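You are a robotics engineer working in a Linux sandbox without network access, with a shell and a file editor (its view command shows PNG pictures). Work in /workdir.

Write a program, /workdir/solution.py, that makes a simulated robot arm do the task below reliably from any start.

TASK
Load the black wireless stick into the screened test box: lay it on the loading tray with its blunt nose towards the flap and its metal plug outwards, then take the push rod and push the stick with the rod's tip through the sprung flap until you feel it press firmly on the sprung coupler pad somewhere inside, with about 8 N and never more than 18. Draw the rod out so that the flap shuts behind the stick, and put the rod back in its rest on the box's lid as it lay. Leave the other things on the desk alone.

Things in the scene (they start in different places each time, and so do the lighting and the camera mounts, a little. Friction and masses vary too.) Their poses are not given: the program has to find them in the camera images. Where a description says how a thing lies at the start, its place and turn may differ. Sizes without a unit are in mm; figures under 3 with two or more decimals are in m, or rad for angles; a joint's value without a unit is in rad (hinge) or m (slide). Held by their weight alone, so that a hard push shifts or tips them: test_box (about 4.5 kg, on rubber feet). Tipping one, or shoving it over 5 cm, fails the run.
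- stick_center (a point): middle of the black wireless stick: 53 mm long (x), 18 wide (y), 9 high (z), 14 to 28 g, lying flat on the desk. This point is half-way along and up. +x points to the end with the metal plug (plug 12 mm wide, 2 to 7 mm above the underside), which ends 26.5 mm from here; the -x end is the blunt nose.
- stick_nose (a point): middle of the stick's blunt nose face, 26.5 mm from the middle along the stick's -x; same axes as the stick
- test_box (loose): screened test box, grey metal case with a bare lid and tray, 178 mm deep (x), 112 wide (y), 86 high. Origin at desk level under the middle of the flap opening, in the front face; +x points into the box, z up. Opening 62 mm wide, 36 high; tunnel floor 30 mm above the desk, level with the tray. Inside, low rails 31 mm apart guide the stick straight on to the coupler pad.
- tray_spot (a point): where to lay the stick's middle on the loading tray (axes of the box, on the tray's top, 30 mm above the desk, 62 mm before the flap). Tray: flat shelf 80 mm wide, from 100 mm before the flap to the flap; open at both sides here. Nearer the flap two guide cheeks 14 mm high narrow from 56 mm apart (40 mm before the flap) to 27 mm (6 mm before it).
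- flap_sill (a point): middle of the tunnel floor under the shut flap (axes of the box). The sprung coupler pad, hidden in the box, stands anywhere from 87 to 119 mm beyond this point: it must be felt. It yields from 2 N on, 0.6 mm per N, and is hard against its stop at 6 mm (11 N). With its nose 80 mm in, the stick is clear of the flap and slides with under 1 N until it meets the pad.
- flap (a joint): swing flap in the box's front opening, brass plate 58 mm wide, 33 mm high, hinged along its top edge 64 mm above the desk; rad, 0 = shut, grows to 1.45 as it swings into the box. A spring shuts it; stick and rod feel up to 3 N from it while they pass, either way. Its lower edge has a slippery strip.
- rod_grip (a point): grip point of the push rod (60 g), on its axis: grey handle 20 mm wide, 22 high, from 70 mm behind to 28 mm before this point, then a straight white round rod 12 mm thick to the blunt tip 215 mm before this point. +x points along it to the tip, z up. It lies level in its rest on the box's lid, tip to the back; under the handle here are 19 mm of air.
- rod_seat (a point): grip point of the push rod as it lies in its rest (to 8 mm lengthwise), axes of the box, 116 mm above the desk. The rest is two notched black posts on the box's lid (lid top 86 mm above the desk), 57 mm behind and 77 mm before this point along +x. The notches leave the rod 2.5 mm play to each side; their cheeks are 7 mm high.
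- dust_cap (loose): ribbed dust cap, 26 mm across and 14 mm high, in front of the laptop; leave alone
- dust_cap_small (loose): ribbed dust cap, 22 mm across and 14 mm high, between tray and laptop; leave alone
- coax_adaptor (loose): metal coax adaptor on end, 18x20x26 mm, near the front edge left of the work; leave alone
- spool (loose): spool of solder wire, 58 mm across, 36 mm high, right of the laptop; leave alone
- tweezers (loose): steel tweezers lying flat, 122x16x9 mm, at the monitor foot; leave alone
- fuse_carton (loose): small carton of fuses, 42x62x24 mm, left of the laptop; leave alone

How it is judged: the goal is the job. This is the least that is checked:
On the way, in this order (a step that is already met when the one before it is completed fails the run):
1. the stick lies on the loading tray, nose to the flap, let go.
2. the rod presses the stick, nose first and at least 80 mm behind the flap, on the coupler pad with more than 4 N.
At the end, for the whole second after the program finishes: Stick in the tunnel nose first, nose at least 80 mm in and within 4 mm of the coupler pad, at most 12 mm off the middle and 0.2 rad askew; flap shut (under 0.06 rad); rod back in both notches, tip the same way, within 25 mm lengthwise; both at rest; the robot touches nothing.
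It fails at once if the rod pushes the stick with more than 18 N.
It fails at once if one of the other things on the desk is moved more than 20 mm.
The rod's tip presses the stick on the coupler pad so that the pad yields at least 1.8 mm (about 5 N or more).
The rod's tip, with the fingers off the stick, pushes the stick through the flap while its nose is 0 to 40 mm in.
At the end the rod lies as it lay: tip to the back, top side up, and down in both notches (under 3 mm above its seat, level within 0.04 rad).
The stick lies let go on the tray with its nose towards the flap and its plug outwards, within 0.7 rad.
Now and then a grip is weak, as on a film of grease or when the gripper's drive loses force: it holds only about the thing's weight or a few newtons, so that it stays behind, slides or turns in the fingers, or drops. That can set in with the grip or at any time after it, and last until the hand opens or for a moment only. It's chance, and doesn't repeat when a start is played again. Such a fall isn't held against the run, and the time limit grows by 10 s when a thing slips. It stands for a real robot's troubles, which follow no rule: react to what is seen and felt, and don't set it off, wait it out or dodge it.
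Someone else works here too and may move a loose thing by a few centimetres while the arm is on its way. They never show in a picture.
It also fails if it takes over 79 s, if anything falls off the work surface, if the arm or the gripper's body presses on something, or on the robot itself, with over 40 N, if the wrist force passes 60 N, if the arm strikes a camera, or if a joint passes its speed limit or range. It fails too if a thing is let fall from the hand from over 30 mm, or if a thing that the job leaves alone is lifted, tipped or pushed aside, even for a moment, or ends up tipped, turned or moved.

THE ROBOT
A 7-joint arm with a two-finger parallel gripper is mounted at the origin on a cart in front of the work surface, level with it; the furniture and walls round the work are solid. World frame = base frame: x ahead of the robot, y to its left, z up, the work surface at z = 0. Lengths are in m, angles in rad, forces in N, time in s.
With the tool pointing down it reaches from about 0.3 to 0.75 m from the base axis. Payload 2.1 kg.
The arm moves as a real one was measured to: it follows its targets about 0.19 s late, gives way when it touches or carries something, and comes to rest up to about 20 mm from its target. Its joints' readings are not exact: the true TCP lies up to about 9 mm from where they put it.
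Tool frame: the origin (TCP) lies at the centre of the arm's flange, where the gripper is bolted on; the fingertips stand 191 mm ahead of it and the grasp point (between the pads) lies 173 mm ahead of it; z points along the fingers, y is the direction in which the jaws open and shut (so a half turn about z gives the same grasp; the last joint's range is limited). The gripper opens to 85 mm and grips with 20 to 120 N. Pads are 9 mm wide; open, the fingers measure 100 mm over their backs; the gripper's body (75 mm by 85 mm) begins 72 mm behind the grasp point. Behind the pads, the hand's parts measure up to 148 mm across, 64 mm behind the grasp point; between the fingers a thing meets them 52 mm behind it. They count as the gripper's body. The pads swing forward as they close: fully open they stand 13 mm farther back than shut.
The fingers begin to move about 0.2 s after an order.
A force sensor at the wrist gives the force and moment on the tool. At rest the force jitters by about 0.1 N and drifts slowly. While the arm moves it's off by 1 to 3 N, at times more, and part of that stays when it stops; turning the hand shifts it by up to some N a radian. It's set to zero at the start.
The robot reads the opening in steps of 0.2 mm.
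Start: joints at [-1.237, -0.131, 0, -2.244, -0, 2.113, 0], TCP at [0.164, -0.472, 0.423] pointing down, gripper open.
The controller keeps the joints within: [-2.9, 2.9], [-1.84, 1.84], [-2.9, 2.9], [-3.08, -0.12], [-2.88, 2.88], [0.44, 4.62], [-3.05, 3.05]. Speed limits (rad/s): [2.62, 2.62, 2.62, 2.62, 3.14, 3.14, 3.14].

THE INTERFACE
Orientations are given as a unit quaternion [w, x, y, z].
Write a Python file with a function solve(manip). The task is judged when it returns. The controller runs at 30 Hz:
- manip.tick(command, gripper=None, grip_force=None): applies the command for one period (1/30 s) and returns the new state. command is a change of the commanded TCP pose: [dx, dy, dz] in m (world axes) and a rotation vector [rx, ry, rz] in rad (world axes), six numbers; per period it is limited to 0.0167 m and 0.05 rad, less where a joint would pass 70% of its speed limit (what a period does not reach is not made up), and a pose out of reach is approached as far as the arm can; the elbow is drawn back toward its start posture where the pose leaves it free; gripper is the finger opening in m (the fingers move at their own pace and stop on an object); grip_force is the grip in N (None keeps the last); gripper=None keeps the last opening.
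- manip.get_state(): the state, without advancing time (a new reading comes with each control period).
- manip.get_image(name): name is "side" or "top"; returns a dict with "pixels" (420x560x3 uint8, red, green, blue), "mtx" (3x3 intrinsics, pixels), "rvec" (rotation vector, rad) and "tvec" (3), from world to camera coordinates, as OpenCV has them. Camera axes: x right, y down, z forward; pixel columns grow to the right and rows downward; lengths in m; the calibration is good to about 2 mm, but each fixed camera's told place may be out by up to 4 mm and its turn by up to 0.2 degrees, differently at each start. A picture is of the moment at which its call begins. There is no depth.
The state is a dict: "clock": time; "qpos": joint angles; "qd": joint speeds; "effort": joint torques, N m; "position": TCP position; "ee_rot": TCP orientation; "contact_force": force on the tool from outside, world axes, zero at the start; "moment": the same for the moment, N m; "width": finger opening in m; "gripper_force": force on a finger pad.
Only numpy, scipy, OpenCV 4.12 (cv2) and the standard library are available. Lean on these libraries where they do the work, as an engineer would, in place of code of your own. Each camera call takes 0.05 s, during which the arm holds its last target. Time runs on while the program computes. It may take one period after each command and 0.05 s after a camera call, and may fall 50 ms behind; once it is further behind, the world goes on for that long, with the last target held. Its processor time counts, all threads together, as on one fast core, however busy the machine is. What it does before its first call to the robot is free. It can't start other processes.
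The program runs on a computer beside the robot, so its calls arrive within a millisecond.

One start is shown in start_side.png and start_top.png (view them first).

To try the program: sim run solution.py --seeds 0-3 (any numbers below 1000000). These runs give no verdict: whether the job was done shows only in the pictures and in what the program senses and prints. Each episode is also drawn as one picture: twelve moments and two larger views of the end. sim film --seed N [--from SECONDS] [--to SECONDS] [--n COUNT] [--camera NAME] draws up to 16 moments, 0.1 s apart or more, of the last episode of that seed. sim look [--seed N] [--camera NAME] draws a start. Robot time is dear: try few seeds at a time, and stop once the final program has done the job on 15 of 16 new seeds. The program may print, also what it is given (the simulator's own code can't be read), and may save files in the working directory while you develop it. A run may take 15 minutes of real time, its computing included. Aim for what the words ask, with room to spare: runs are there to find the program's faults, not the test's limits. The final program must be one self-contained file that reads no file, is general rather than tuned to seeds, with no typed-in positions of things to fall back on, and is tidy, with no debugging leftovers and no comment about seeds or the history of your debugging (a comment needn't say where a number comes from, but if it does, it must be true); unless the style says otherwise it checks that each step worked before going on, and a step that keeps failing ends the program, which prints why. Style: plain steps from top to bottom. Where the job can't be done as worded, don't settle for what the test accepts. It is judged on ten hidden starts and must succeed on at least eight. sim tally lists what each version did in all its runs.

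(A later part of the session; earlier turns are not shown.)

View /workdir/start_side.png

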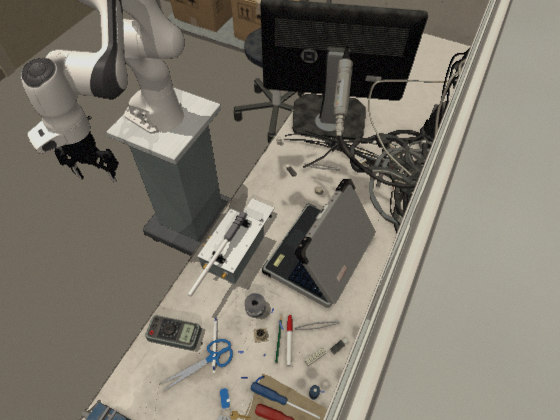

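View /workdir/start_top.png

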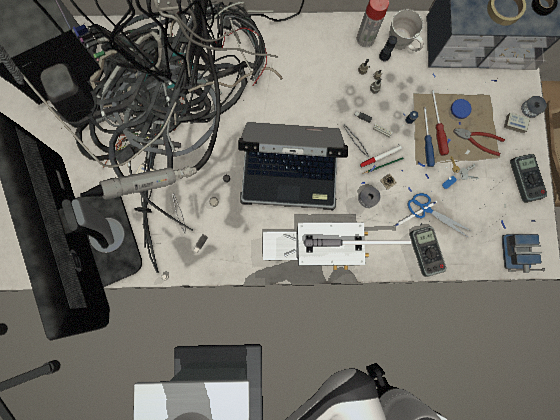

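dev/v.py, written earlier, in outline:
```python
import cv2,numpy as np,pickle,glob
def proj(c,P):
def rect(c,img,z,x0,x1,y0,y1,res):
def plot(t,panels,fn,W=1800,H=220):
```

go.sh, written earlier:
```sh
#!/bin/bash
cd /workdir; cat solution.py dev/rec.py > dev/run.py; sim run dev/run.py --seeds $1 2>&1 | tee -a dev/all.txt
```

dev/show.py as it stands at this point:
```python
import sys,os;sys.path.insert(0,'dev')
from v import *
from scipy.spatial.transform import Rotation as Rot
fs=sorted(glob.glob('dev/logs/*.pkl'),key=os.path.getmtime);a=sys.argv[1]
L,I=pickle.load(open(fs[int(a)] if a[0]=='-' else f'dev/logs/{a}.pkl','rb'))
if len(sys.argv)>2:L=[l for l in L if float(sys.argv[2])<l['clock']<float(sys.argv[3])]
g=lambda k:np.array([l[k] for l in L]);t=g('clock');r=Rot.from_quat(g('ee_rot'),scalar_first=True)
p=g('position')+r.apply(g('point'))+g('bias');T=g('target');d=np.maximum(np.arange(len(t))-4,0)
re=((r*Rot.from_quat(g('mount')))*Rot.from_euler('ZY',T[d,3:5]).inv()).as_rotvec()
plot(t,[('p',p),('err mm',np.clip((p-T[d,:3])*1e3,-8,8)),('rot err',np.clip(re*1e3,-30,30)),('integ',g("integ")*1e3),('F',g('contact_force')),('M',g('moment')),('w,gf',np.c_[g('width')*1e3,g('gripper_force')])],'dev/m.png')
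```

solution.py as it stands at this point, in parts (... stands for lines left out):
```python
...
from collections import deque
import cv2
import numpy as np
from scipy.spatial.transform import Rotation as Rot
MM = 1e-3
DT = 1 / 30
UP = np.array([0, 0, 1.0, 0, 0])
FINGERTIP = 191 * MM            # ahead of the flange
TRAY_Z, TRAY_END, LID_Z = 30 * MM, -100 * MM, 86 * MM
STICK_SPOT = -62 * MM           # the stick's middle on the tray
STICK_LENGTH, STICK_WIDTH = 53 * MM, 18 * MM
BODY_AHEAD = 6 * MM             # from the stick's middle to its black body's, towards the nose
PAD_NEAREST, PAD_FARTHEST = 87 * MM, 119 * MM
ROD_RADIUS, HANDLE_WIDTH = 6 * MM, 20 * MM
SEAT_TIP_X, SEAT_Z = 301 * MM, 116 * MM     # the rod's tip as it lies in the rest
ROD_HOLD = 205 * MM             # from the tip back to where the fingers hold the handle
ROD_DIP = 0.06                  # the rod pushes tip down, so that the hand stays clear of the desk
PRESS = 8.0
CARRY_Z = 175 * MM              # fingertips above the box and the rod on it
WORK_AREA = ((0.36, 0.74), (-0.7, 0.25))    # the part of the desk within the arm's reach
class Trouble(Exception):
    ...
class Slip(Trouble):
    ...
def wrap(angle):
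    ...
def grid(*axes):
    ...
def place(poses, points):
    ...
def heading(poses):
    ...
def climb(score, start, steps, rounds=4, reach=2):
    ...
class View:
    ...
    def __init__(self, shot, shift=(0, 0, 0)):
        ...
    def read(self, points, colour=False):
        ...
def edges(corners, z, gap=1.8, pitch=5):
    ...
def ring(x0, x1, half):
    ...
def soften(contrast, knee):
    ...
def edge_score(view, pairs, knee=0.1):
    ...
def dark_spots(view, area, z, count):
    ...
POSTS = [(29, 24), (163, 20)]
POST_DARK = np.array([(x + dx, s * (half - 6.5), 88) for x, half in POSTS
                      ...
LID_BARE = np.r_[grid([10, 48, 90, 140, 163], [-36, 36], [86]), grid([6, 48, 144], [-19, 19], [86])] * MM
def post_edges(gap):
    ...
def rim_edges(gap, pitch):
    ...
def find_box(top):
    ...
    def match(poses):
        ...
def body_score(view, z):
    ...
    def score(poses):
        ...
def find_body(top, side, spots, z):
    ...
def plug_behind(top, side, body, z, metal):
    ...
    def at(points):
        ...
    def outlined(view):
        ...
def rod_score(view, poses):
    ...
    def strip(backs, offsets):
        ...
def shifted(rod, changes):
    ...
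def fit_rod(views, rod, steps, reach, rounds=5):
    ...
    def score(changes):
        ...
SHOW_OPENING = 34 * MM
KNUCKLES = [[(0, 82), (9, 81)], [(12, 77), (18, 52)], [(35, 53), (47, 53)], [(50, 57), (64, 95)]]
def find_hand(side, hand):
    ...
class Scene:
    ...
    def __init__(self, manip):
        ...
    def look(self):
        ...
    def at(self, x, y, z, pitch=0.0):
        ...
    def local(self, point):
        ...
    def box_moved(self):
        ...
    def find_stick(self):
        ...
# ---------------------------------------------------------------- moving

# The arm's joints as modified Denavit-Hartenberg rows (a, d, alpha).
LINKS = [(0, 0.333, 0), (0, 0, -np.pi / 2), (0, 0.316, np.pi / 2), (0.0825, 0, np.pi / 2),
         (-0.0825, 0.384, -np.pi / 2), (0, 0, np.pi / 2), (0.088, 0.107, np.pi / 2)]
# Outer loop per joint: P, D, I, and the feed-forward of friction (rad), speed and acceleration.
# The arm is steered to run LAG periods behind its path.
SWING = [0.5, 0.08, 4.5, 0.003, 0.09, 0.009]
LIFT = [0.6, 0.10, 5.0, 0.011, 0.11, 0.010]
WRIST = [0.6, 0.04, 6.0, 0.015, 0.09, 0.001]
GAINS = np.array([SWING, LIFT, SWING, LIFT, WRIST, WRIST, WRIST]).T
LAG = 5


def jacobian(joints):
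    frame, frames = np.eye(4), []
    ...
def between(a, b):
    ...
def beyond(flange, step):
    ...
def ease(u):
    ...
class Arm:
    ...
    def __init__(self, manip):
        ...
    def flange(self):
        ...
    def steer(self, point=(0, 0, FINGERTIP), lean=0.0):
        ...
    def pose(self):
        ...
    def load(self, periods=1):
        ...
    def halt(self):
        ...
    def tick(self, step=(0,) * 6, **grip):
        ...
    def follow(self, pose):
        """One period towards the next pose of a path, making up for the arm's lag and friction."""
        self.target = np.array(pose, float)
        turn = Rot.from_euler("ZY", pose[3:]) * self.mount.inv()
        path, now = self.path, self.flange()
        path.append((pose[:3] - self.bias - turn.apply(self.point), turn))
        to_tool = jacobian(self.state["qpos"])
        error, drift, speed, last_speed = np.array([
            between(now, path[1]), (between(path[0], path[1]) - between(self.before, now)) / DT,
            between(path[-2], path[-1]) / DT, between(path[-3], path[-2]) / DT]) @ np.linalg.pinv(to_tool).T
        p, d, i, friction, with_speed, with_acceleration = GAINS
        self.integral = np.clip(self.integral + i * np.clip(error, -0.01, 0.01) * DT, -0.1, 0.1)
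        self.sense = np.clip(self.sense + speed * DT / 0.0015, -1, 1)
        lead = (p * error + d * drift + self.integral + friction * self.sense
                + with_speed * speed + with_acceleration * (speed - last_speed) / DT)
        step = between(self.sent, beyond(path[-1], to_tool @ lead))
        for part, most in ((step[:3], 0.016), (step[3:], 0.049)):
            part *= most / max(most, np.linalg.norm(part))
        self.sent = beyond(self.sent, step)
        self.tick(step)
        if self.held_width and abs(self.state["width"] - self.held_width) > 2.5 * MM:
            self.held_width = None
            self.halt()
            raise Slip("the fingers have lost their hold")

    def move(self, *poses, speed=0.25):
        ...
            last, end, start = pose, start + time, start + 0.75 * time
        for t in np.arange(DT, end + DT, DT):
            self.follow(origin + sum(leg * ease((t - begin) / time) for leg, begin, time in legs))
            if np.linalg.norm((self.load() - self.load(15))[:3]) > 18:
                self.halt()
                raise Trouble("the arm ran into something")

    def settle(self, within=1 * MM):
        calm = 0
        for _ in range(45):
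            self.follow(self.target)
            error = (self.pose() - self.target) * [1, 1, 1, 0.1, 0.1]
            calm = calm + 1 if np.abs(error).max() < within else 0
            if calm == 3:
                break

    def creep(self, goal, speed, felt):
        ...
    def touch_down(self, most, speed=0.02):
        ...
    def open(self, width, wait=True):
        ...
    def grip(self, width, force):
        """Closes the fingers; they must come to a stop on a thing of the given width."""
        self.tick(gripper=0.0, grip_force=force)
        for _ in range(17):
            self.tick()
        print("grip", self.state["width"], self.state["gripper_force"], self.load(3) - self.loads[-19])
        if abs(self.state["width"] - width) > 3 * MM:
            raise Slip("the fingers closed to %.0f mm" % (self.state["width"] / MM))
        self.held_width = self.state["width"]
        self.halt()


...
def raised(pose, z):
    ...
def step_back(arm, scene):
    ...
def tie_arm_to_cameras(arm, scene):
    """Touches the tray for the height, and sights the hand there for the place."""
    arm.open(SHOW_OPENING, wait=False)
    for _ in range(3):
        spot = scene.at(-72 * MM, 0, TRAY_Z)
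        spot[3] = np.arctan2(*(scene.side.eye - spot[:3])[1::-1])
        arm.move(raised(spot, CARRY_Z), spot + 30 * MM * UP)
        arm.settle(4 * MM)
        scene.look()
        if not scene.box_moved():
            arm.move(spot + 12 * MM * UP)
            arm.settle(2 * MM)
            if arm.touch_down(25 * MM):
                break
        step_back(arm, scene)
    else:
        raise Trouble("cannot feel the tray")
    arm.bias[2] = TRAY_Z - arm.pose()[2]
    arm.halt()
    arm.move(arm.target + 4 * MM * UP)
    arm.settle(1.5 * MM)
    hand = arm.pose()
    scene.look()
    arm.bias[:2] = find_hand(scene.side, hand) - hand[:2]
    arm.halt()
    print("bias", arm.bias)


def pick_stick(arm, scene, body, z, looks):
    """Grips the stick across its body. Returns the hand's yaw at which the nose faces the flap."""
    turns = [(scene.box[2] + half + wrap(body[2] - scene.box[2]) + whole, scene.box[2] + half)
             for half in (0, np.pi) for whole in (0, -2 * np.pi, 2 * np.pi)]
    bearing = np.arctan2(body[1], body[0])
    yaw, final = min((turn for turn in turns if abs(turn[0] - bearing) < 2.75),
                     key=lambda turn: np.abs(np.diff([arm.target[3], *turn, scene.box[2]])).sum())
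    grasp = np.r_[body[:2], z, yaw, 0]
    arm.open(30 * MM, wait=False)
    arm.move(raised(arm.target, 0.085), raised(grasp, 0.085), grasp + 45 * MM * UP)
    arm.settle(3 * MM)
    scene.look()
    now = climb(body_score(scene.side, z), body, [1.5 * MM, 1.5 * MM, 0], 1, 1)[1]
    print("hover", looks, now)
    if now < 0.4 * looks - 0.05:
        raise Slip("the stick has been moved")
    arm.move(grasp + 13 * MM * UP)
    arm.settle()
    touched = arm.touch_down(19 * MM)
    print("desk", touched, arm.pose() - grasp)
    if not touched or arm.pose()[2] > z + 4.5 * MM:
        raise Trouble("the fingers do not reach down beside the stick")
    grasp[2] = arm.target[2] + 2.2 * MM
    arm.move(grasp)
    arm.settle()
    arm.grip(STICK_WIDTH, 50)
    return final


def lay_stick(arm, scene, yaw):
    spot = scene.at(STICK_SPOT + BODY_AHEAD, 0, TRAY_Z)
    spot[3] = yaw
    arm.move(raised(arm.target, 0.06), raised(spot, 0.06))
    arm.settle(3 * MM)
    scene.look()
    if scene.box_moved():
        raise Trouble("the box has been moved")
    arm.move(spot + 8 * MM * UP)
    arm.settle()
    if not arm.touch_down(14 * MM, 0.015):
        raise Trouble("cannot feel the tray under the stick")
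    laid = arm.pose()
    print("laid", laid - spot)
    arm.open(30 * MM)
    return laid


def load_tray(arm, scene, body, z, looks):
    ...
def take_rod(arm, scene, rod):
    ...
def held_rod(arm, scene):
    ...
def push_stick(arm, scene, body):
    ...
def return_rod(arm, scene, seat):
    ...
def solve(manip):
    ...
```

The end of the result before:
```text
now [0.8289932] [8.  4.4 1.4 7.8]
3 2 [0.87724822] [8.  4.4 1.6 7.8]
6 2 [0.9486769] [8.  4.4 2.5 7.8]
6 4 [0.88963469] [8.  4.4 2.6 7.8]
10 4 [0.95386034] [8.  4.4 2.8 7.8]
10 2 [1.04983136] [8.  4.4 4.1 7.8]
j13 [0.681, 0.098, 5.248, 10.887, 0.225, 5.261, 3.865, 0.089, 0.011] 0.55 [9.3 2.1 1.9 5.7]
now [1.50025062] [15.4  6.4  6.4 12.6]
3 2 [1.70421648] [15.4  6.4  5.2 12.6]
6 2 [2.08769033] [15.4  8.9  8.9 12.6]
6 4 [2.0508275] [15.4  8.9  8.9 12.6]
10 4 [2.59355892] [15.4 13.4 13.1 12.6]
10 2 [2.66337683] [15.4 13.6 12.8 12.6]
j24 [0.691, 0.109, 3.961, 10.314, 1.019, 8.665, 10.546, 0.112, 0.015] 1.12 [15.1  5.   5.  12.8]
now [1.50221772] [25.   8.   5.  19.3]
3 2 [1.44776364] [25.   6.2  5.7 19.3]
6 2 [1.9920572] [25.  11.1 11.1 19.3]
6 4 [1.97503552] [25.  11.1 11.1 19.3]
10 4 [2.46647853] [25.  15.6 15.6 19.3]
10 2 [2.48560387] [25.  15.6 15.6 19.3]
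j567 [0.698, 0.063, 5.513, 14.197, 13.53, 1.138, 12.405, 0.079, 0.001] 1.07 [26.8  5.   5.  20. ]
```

```bash
cd /workdir; python3 - <<'E'
s=open('solution.py').read()
s=s.replace("[0.5, 0.08, 4.5, 0.003, 0.09, 0.009]","[0.55, 0.09, 4.5, 0.003, 0.09, 0.010]").replace("[0.6, 0.10, 5.0, 0.011, 0.11, 0.010]","[0.65, 0.105, 5.0, 0.012, 0.11, 0.013]").replace("[0.6, 0.04, 6.0, 0.015, 0.09, 0.001]","[0.7, 0.05, 6.5, 0.016, 0.085, 0.001]")
s=s.replace('if abs(self.state["width"] - width) > 3 * MM:','if not width - 7 * MM < self.state["width"] < width + 3 * MM:')
s=s.replace("arm.open(30 * MM","arm.open(SHOW_OPENING").replace("arm.target[2] + 2.2 * MM","arm.target[2] + 2.8 * MM").replace("STICK_WIDTH, 50","STICK_WIDTH, 40").replace("within=1 * MM","within=1.2 * MM")
open('solution.py','w').write(s)
E
dev/go.sh 1; python3 dev/show.py -1
```

View /workdir/dev/m.png

```text
seed 1: ran (24.7 s)
  peaks (forces smoothed over 0.04 s; joint_speed as a share of its limit): {'wrist_N': 9.56, 'joint_speed': 0.42}
  printed:
    0.0 box [ 0.5189 -0.3194 -1.4228] [-0.006   0.0079  0.    ]
    0.0 stick [ 0.4783  0.0521 -0.7916] 0.0 0.5485877 -0.43106735 [-0.3735  0.0145] 0.6312500000000023
    2.7 box check [0. 0. 0.] 0.13200276 [0.132]
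    5.0 hand 0.72737443 [-0.0062  0.0085  0.    ]
    5.0 bias [-0.0062  0.0085 -0.0041]
    7.7 hover 0.51010245 0.21903974
    10.6 desk True [ 0.0011  0.     -0.001  -0.0002 -0.0034]
    12.2 grip 0.0151 40.888566663488746 [-0.0652  0.1395 -0.0679  0.005   0.0104 -0.0021]
    14.5 box check [0.     0.0004 0.    ] 0.12281945 [0.1225]
    16.9 laid [-0.0015  0.001   0.0033 -0.0001 -0.0008]
    18.7 box [ 0.5187 -0.3194 -1.4206]
    18.7 stick [ 0.5096 -0.2609 -1.4641] 0.03 0.5915636 -0.17536013 [-0.0592 -0.0003] -0.04349999999999721
    18.7 residual [-0.0021  0.0007]
    18.7 rod [ 0.0039 -0.0004  0.      0.      0.    ] 0.27248508
    21.5 box check [ 0.0004 -0.0004  0.    ] 0.12735145 [0.1268]
    22.7 at rod [-0.6329 -0.386   0.5648  0.0672  0.0058 -0.0128]
    23.3 grip 0.016761 98.13582507598767 [-0.5113  0.7261  1.6829  0.0986  0.1599  0.0357]
    23.3 held [ 0.0003  0.0001 -0.0002  0.001   0.0008]
    23.4 stopped: the fingers have lost their hold
    /workdir/dev/logs/219208564.pkl
seed 1 drawn, picture: /workdir/pics/film_9_1.png
1 run
```

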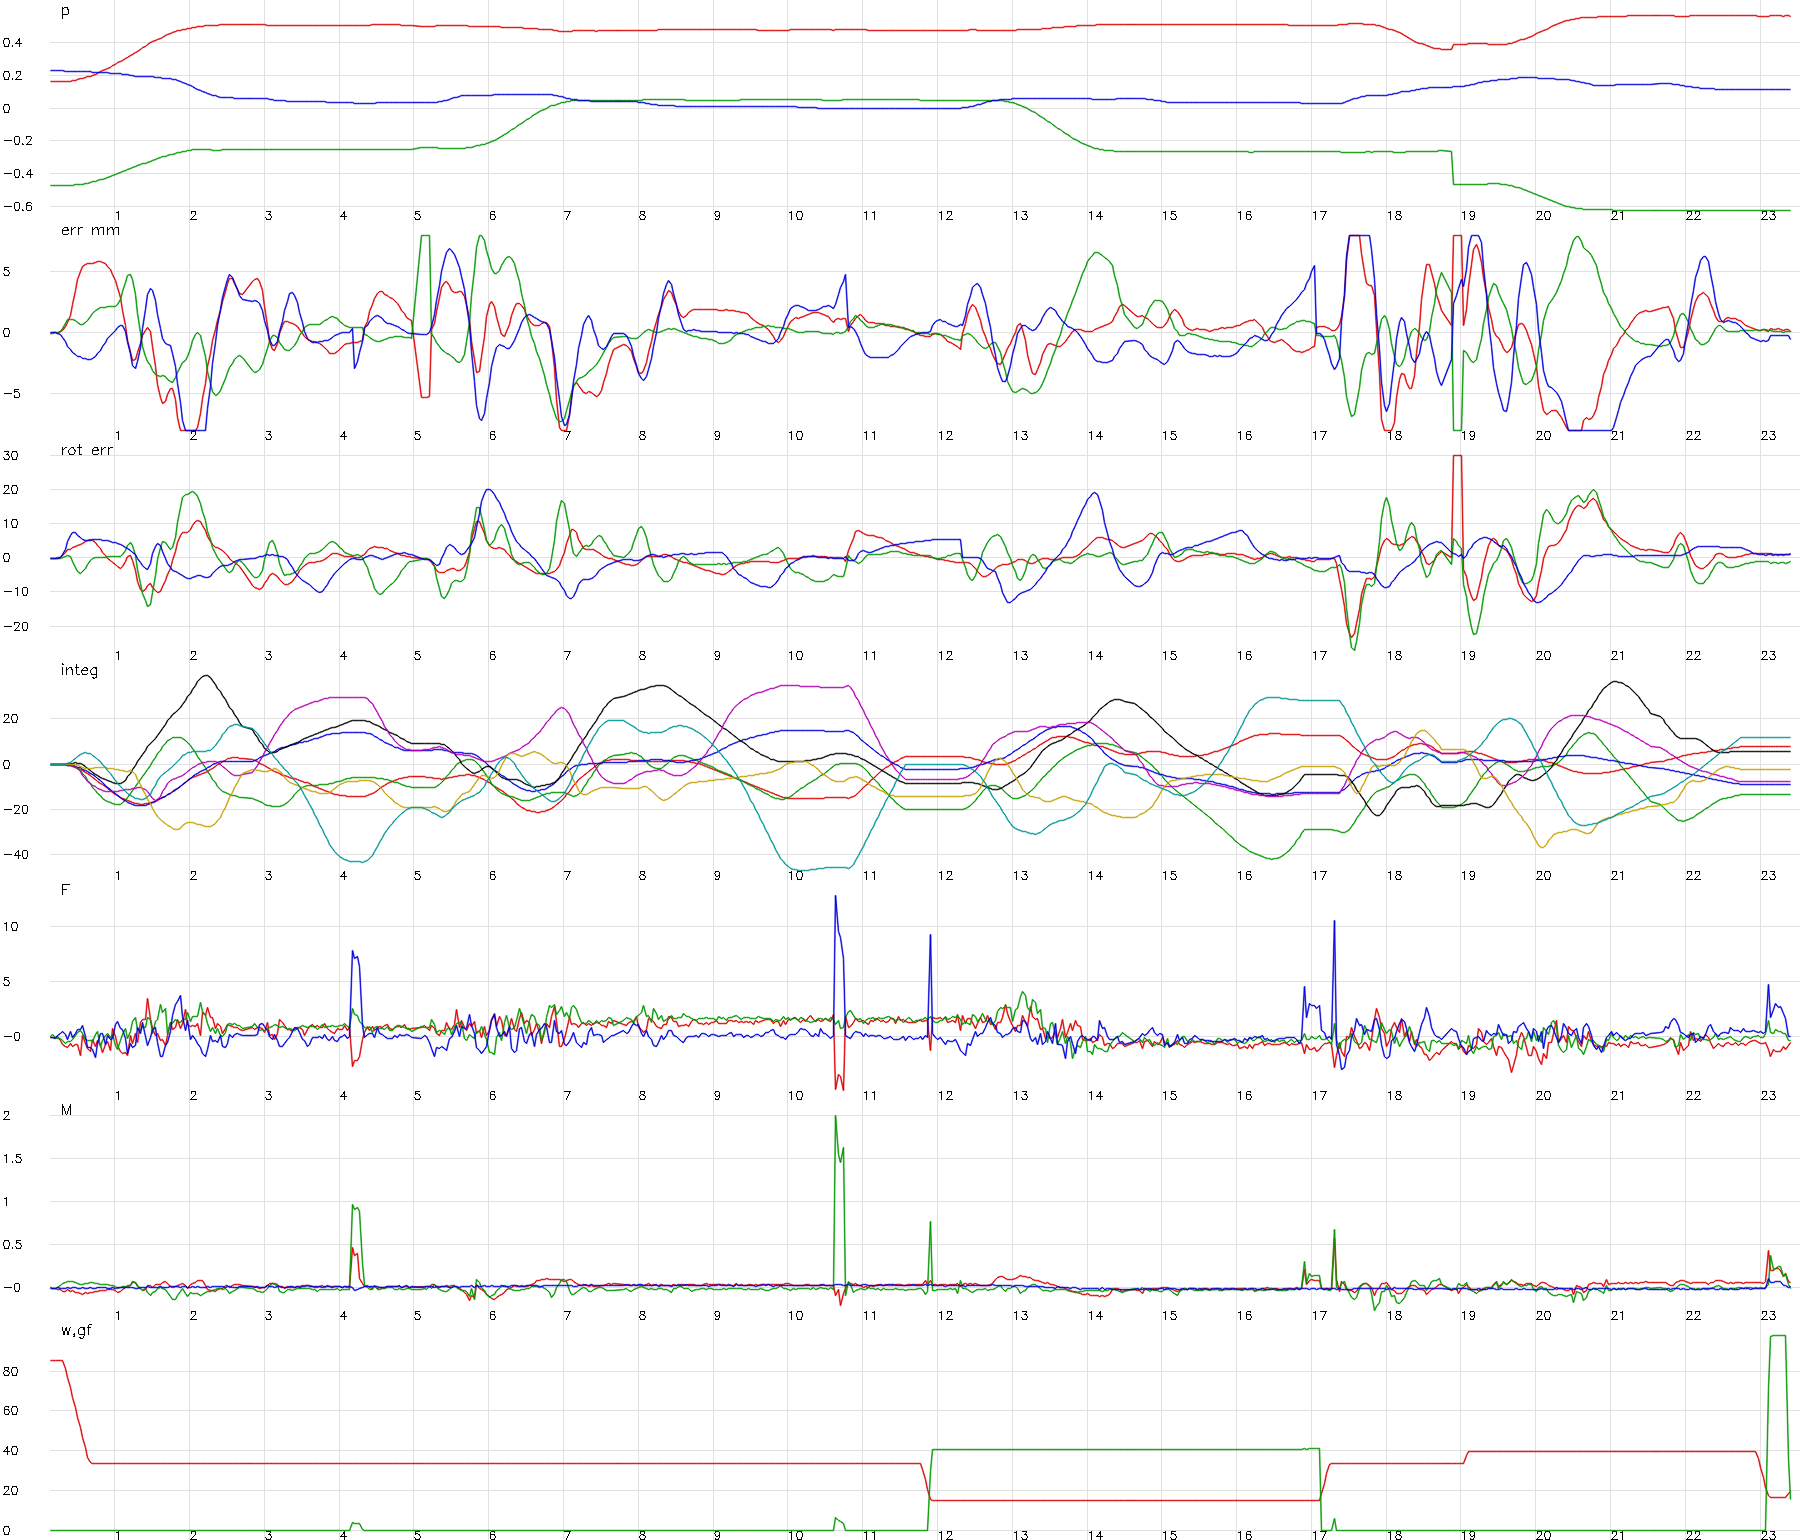

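```bash
cd /workdir; cat > dev/id3.py <<'E'
exec(open('dev/id2.py').read().split("S=[prep")[0])
S=[prep(pickle.load(open(f,'rb'))[0]) for f in sorted(glob.glob('dev/logs/*.pkl'))[int(sys.argv[1]):]]
for j,cols in((1,[1]),(3,[3]),(5,[5]),(1,[1,3,5]),(3,[1,3,5]),(5,[1,3,5]),(4,[4]),(6,[6])):
    A=[];Y=[]
    for t,U,q,qd,M,ef,cmd in S:
        qdd=np.gradient(qd,t,axis=0);e=np.interp(t-4/30,t,U[:,j])-q[:,j];ok=(gf((abs(M).max(1)>.4)*1.,3)<.01)&(abs(qd[:,j])>.02)
        X=np.c_[qdd[:,cols],qd[:,cols],np.tanh(qd[:,[j]]/.02),t*0+1];A.append(X[ok]);Y.append(e[ok])
    A=np.vstack(A);Y=np.concatenate(Y);x=np.linalg.lstsq(A,Y,rcond=None)[0];print(j+1,x,(A@x-Y).std().round(4))
E
python3 dev/id3.py 4
python3 - <<'E'
s=open('solution.py').read()
s=s.replace('abs(self.state["width"] - self.held_width) > 2.5 * MM','self.state["width"] < self.held_width - 2.5 * MM')
open('solution.py','w').write(s)
E
dev/go.sh 3; python3 dev/show.py -1 20 70
```

View /workdir/dev/m.png

```text
2 [ 0.0068  0.1243  0.0128 -0.0112] 0.0084
4 [0.0003 0.13   0.0132 0.0018] 0.0089
6 [ 0.0003  0.0438  0.0238 -0.0117] 0.0092
2 [ 0.0071 -0.0016  0.0008  0.0971  0.0312  0.0024  0.0147 -0.0111] 0.007
4 [ 0.0043 -0.0025  0.0008  0.0002  0.1273  0.0188  0.0149  0.0012] 0.0077
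6 [ 0.0051 -0.0022 -0.0028  0.0143 -0.04    0.0344  0.0228 -0.0116] 0.0056
5 [-0.0034  0.1114  0.014  -0.0023] 0.0089
7 [-0.006   0.0407  0.0299  0.0014] 0.0086
seed 3: stopped at 33.92 s: the arm or the gripper's body pressed on something with over 40 N (arm wrist1 on monitor_c0) (33.92 s)
  peaks (forces smoothed over 0.04 s; joint_speed as a share of its limit): {'wrist_N': 10.81, 'joint_speed': 0.44}; upsets: ['stick was moved 25 mm at 1.7 s']
  printed:
    0.0 box [ 0.4771 -0.2441 -1.5003] [-0.0038  0.0004  0.    ]
    0.0 stick [ 0.4634 -0.0031  0.8225] 0.0 0.52334 0.58514017 [-0.2414  0.0033] 2.322842653589796
    2.7 box check [0.     0.0004 0.    ] 0.15836804 [0.1582]
    5.1 hand 0.70564425 [-0.004  0.001  0.   ]
    5.1 bias [-0.004   0.001  -0.0036]
    8.3 hover 0.44285485 -0.17922473
    8.3 stick: the stick has been moved; looking again
    11.8 box [ 0.4771 -0.2441 -1.5003]
    11.8 stick [0.4504 0.0177 0.8325] 0.0 0.39289424 0.22610134 [-0.2631 -0.0082] 2.332842653589796
    15.0 hover 0.27378258 0.48875266
    16.9 desk True [ 0.0003 -0.0006 -0.0006 -0.0006 -0.0005]
    18.4 grip 0.0151 40.84917275846237 [-0.1361 -0.1695 -0.2068 -0.0103  0.0022 -0.0075]
    21.7 box check [-0.0004  0.      0.0037] 0.17301387 [0.1724]
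    23.0 laid [ 0.0004  0.0004  0.0034 -0.0013  0.0022]
    24.8 box [ 0.477  -0.2442 -1.4986]
    24.8 stick [ 0.4744 -0.192  -1.5166] 0.03 0.53480035 -0.013323635 [-0.0523  0.0012] -0.017999999999997573
    24.8 residual [0.0042 0.0006]
    24.8 rod [0.0006 0.0001 0.     0.     0.    ] 0.2677109
    27.5 box check [ 0.0011  0.0004 -0.0112] 0.13804036 [0.1346]
    28.8 at rod [ 0.3153 -0.2417 -0.0828  0.0712 -0.0169  0.003 ]
    29.4 grip 0.01661 98.266807064374 [-0.3061  0.29    2.4444  0.0474  0.0762 -0.0073]
    29.4 held [ 0.0012 -0.0002  0.0001  0.0057  0.0002]
    30.7 lifted [ 0.2791 -0.5235 -0.6842  0.0899 -0.0161  0.0031]
    /workdir/dev/logs/219338071.pkl
seed 3 drawn, picture: /workdir/pics/film_10_3.png
1 run
```

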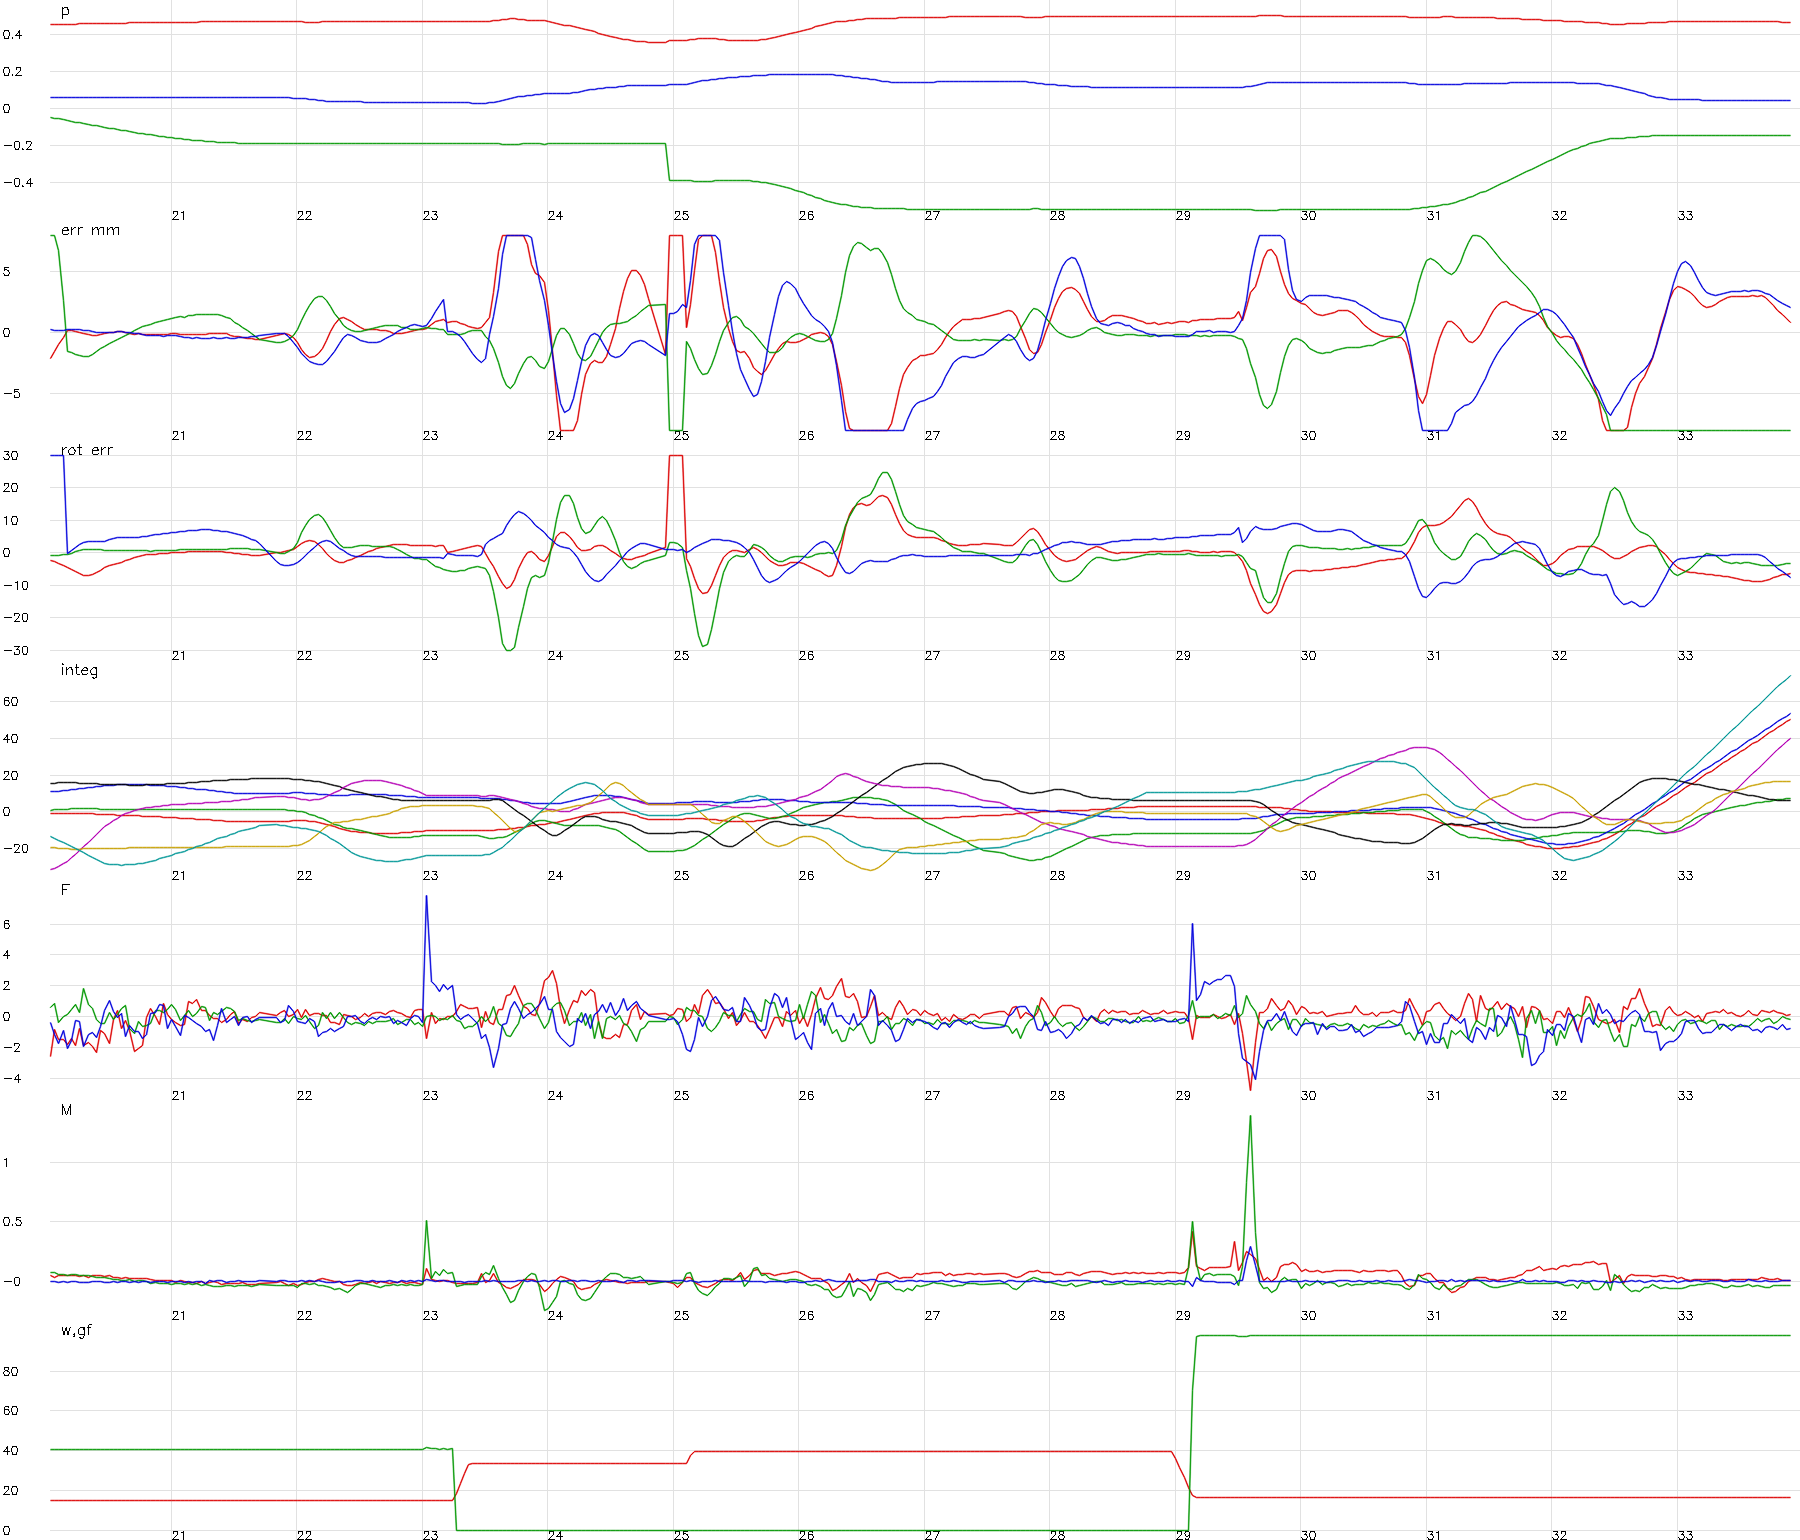

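View /workdir/pics/film_10_3.png

```bash
cd /workdir; python3 - <<'E'
import sys;sys.path.insert(0,'dev')
from v import *
np.set_printoptions(precision=3,suppress=True,linewidth=200)
L,I=pickle.load(open('dev/logs/219338071.pkl','rb'))
for l in L:
    if l['clock']>32 and int(round(l['clock']*30))%4==0: print(round(l['clock'],2),l['position'],l['qpos'],l['effort'])
q=L[-1]['qpos'];T=np.eye(4)
for (a,d,al),t in zip(DH,q):
    ca,sa,c,s=np.cos(al),np.sin(al),np.cos(t),np.sin(t)
    T=T@np.array([[c,-s,0,a],[s*ca,c*ca,-sa,-d*sa],[s*sa,c*sa,ca,d*ca],[0,0,0,1]]);print(T[:3,3],T[:3,2])
i=I[0];j=I[1]
cv2.imwrite('dev/m.png',np.hstack([cv2.resize(i['pixels'][80:380,0:200,::-1],None,fx=4,fy=4,interpolation=cv2.INTER_CUBIC),cv2.resize(j['pixels'][0:300,200:450,::-1],None,fx=4,fy=4,interpolation=cv2.INTER_CUBIC)]))
E
```

View /workdir/dev/m.png

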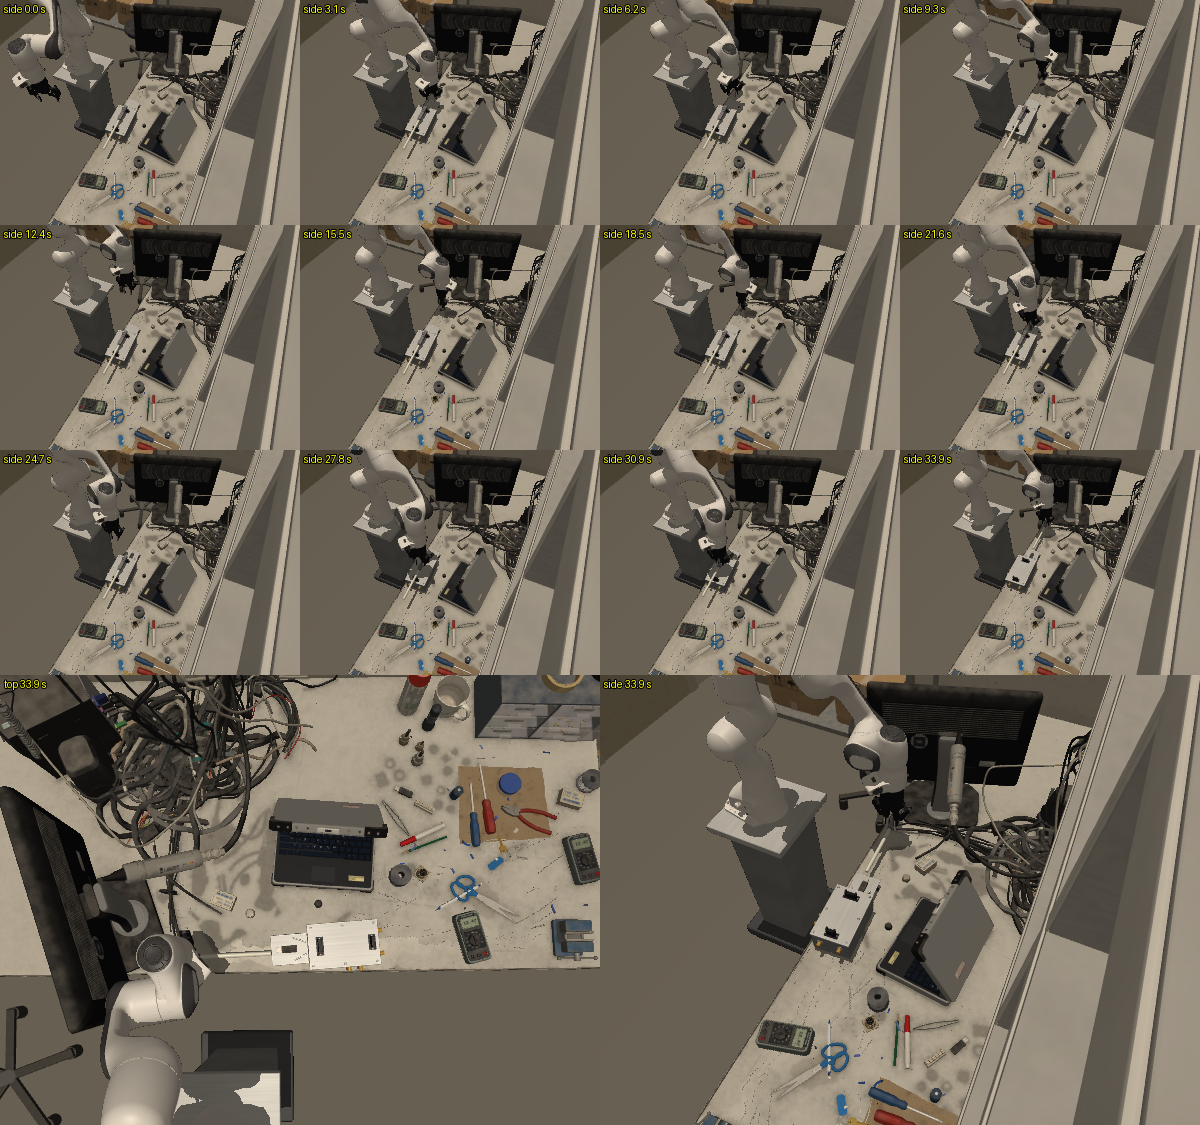

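```text
32.13 [ 0.464 -0.018  0.32 ] [-0.241 -0.084  0.203 -2.487 -0.063  2.417  1.512] [ -0.497 -26.539  -0.175  20.673   1.372   2.085   0.545]
32.27 [0.46  0.016 0.317] [-0.196 -0.089  0.234 -2.498 -0.056  2.413  1.582] [ -0.804 -26.364  -0.607  21.005   1.411   1.667   0.522]
32.4 [0.456 0.043 0.312] [-0.159 -0.085  0.256 -2.505 -0.053  2.411  1.64 ] [ -1.038 -21.549  -0.83   19.328   1.405   2.936   0.499]
32.53 [0.454 0.052 0.298] [-0.144 -0.057  0.259 -2.513 -0.052  2.435  1.667] [  3.763 -21.992   2.923  19.266   1.03    3.15    0.549]
32.67 [0.458 0.056 0.279] [-0.138 -0.001  0.258 -2.515 -0.052  2.504  1.676] [  7.034 -24.502   6.227  18.344   0.366   2.968   0.544]
32.8 [0.46  0.059 0.257] [-0.127  0.06   0.251 -2.516 -0.052  2.569  1.68 ] [  5.544 -28.589   5.27   18.964  -0.519   3.185  -0.06 ]
32.93 [0.462 0.061 0.243] [-0.113  0.099  0.239 -2.516 -0.06   2.616  1.68 ] [  5.155 -29.893   5.205  19.115  -0.496   3.121   0.029]
33.07 [0.462 0.062 0.24 ] [-0.101  0.109  0.228 -2.516 -0.063  2.626  1.68 ] [  6.537 -27.044   6.539  17.372  -0.251   2.782  -0.032]
33.2 [0.461 0.062 0.237] [-0.09   0.113  0.218 -2.516 -0.063  2.626  1.68 ] [  8.062 -27.549   8.041  17.661  -0.096   3.159   0.002]
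33.33 [0.462 0.062 0.237] [-0.08   0.115  0.207 -2.516 -0.063  2.629  1.68 ] [  9.349 -27.256   9.281  17.408   0.252   3.096   0.098]
33.47 [0.462 0.062 0.237] [-0.07   0.115  0.198 -2.516 -0.063  2.63   1.68 ] [ 10.656 -26.668  10.506  17.004   0.738   3.074   0.205]
33.6 [0.462 0.063 0.237] [-0.061  0.115  0.189 -2.516 -0.063  2.631  1.68 ] [ 11.895 -26.423  11.685  16.803   1.171   3.105   0.321]
33.73 [0.462 0.062 0.236] [-0.052  0.115  0.18  -2.517 -0.06   2.633  1.68 ] [ 13.258 -26.262  13.     16.872   1.324   3.1     0.351]
33.87 [0.461 0.062 0.236] [-0.044  0.115  0.172 -2.519 -0.055  2.634  1.68 ] [ 14.55  -26.236  14.245  17.104   1.367   3.114   0.374]
[0.    0.    0.333] [0. 0. 1.]
[0.    0.    0.333] [0.041 0.999 0.   ]
[ 0.036 -0.002  0.647] [ 0.115 -0.005  0.993]
[0.118 0.009 0.638] [ 0.127 -0.992 -0.019]
[0.374 0.048 0.342] [ 0.481  0.079 -0.873]
[0.374 0.048 0.342] [ 0.173 -0.985  0.007]
[0.461 0.062 0.236] [ 0.003 -0.006 -1.   ]
```

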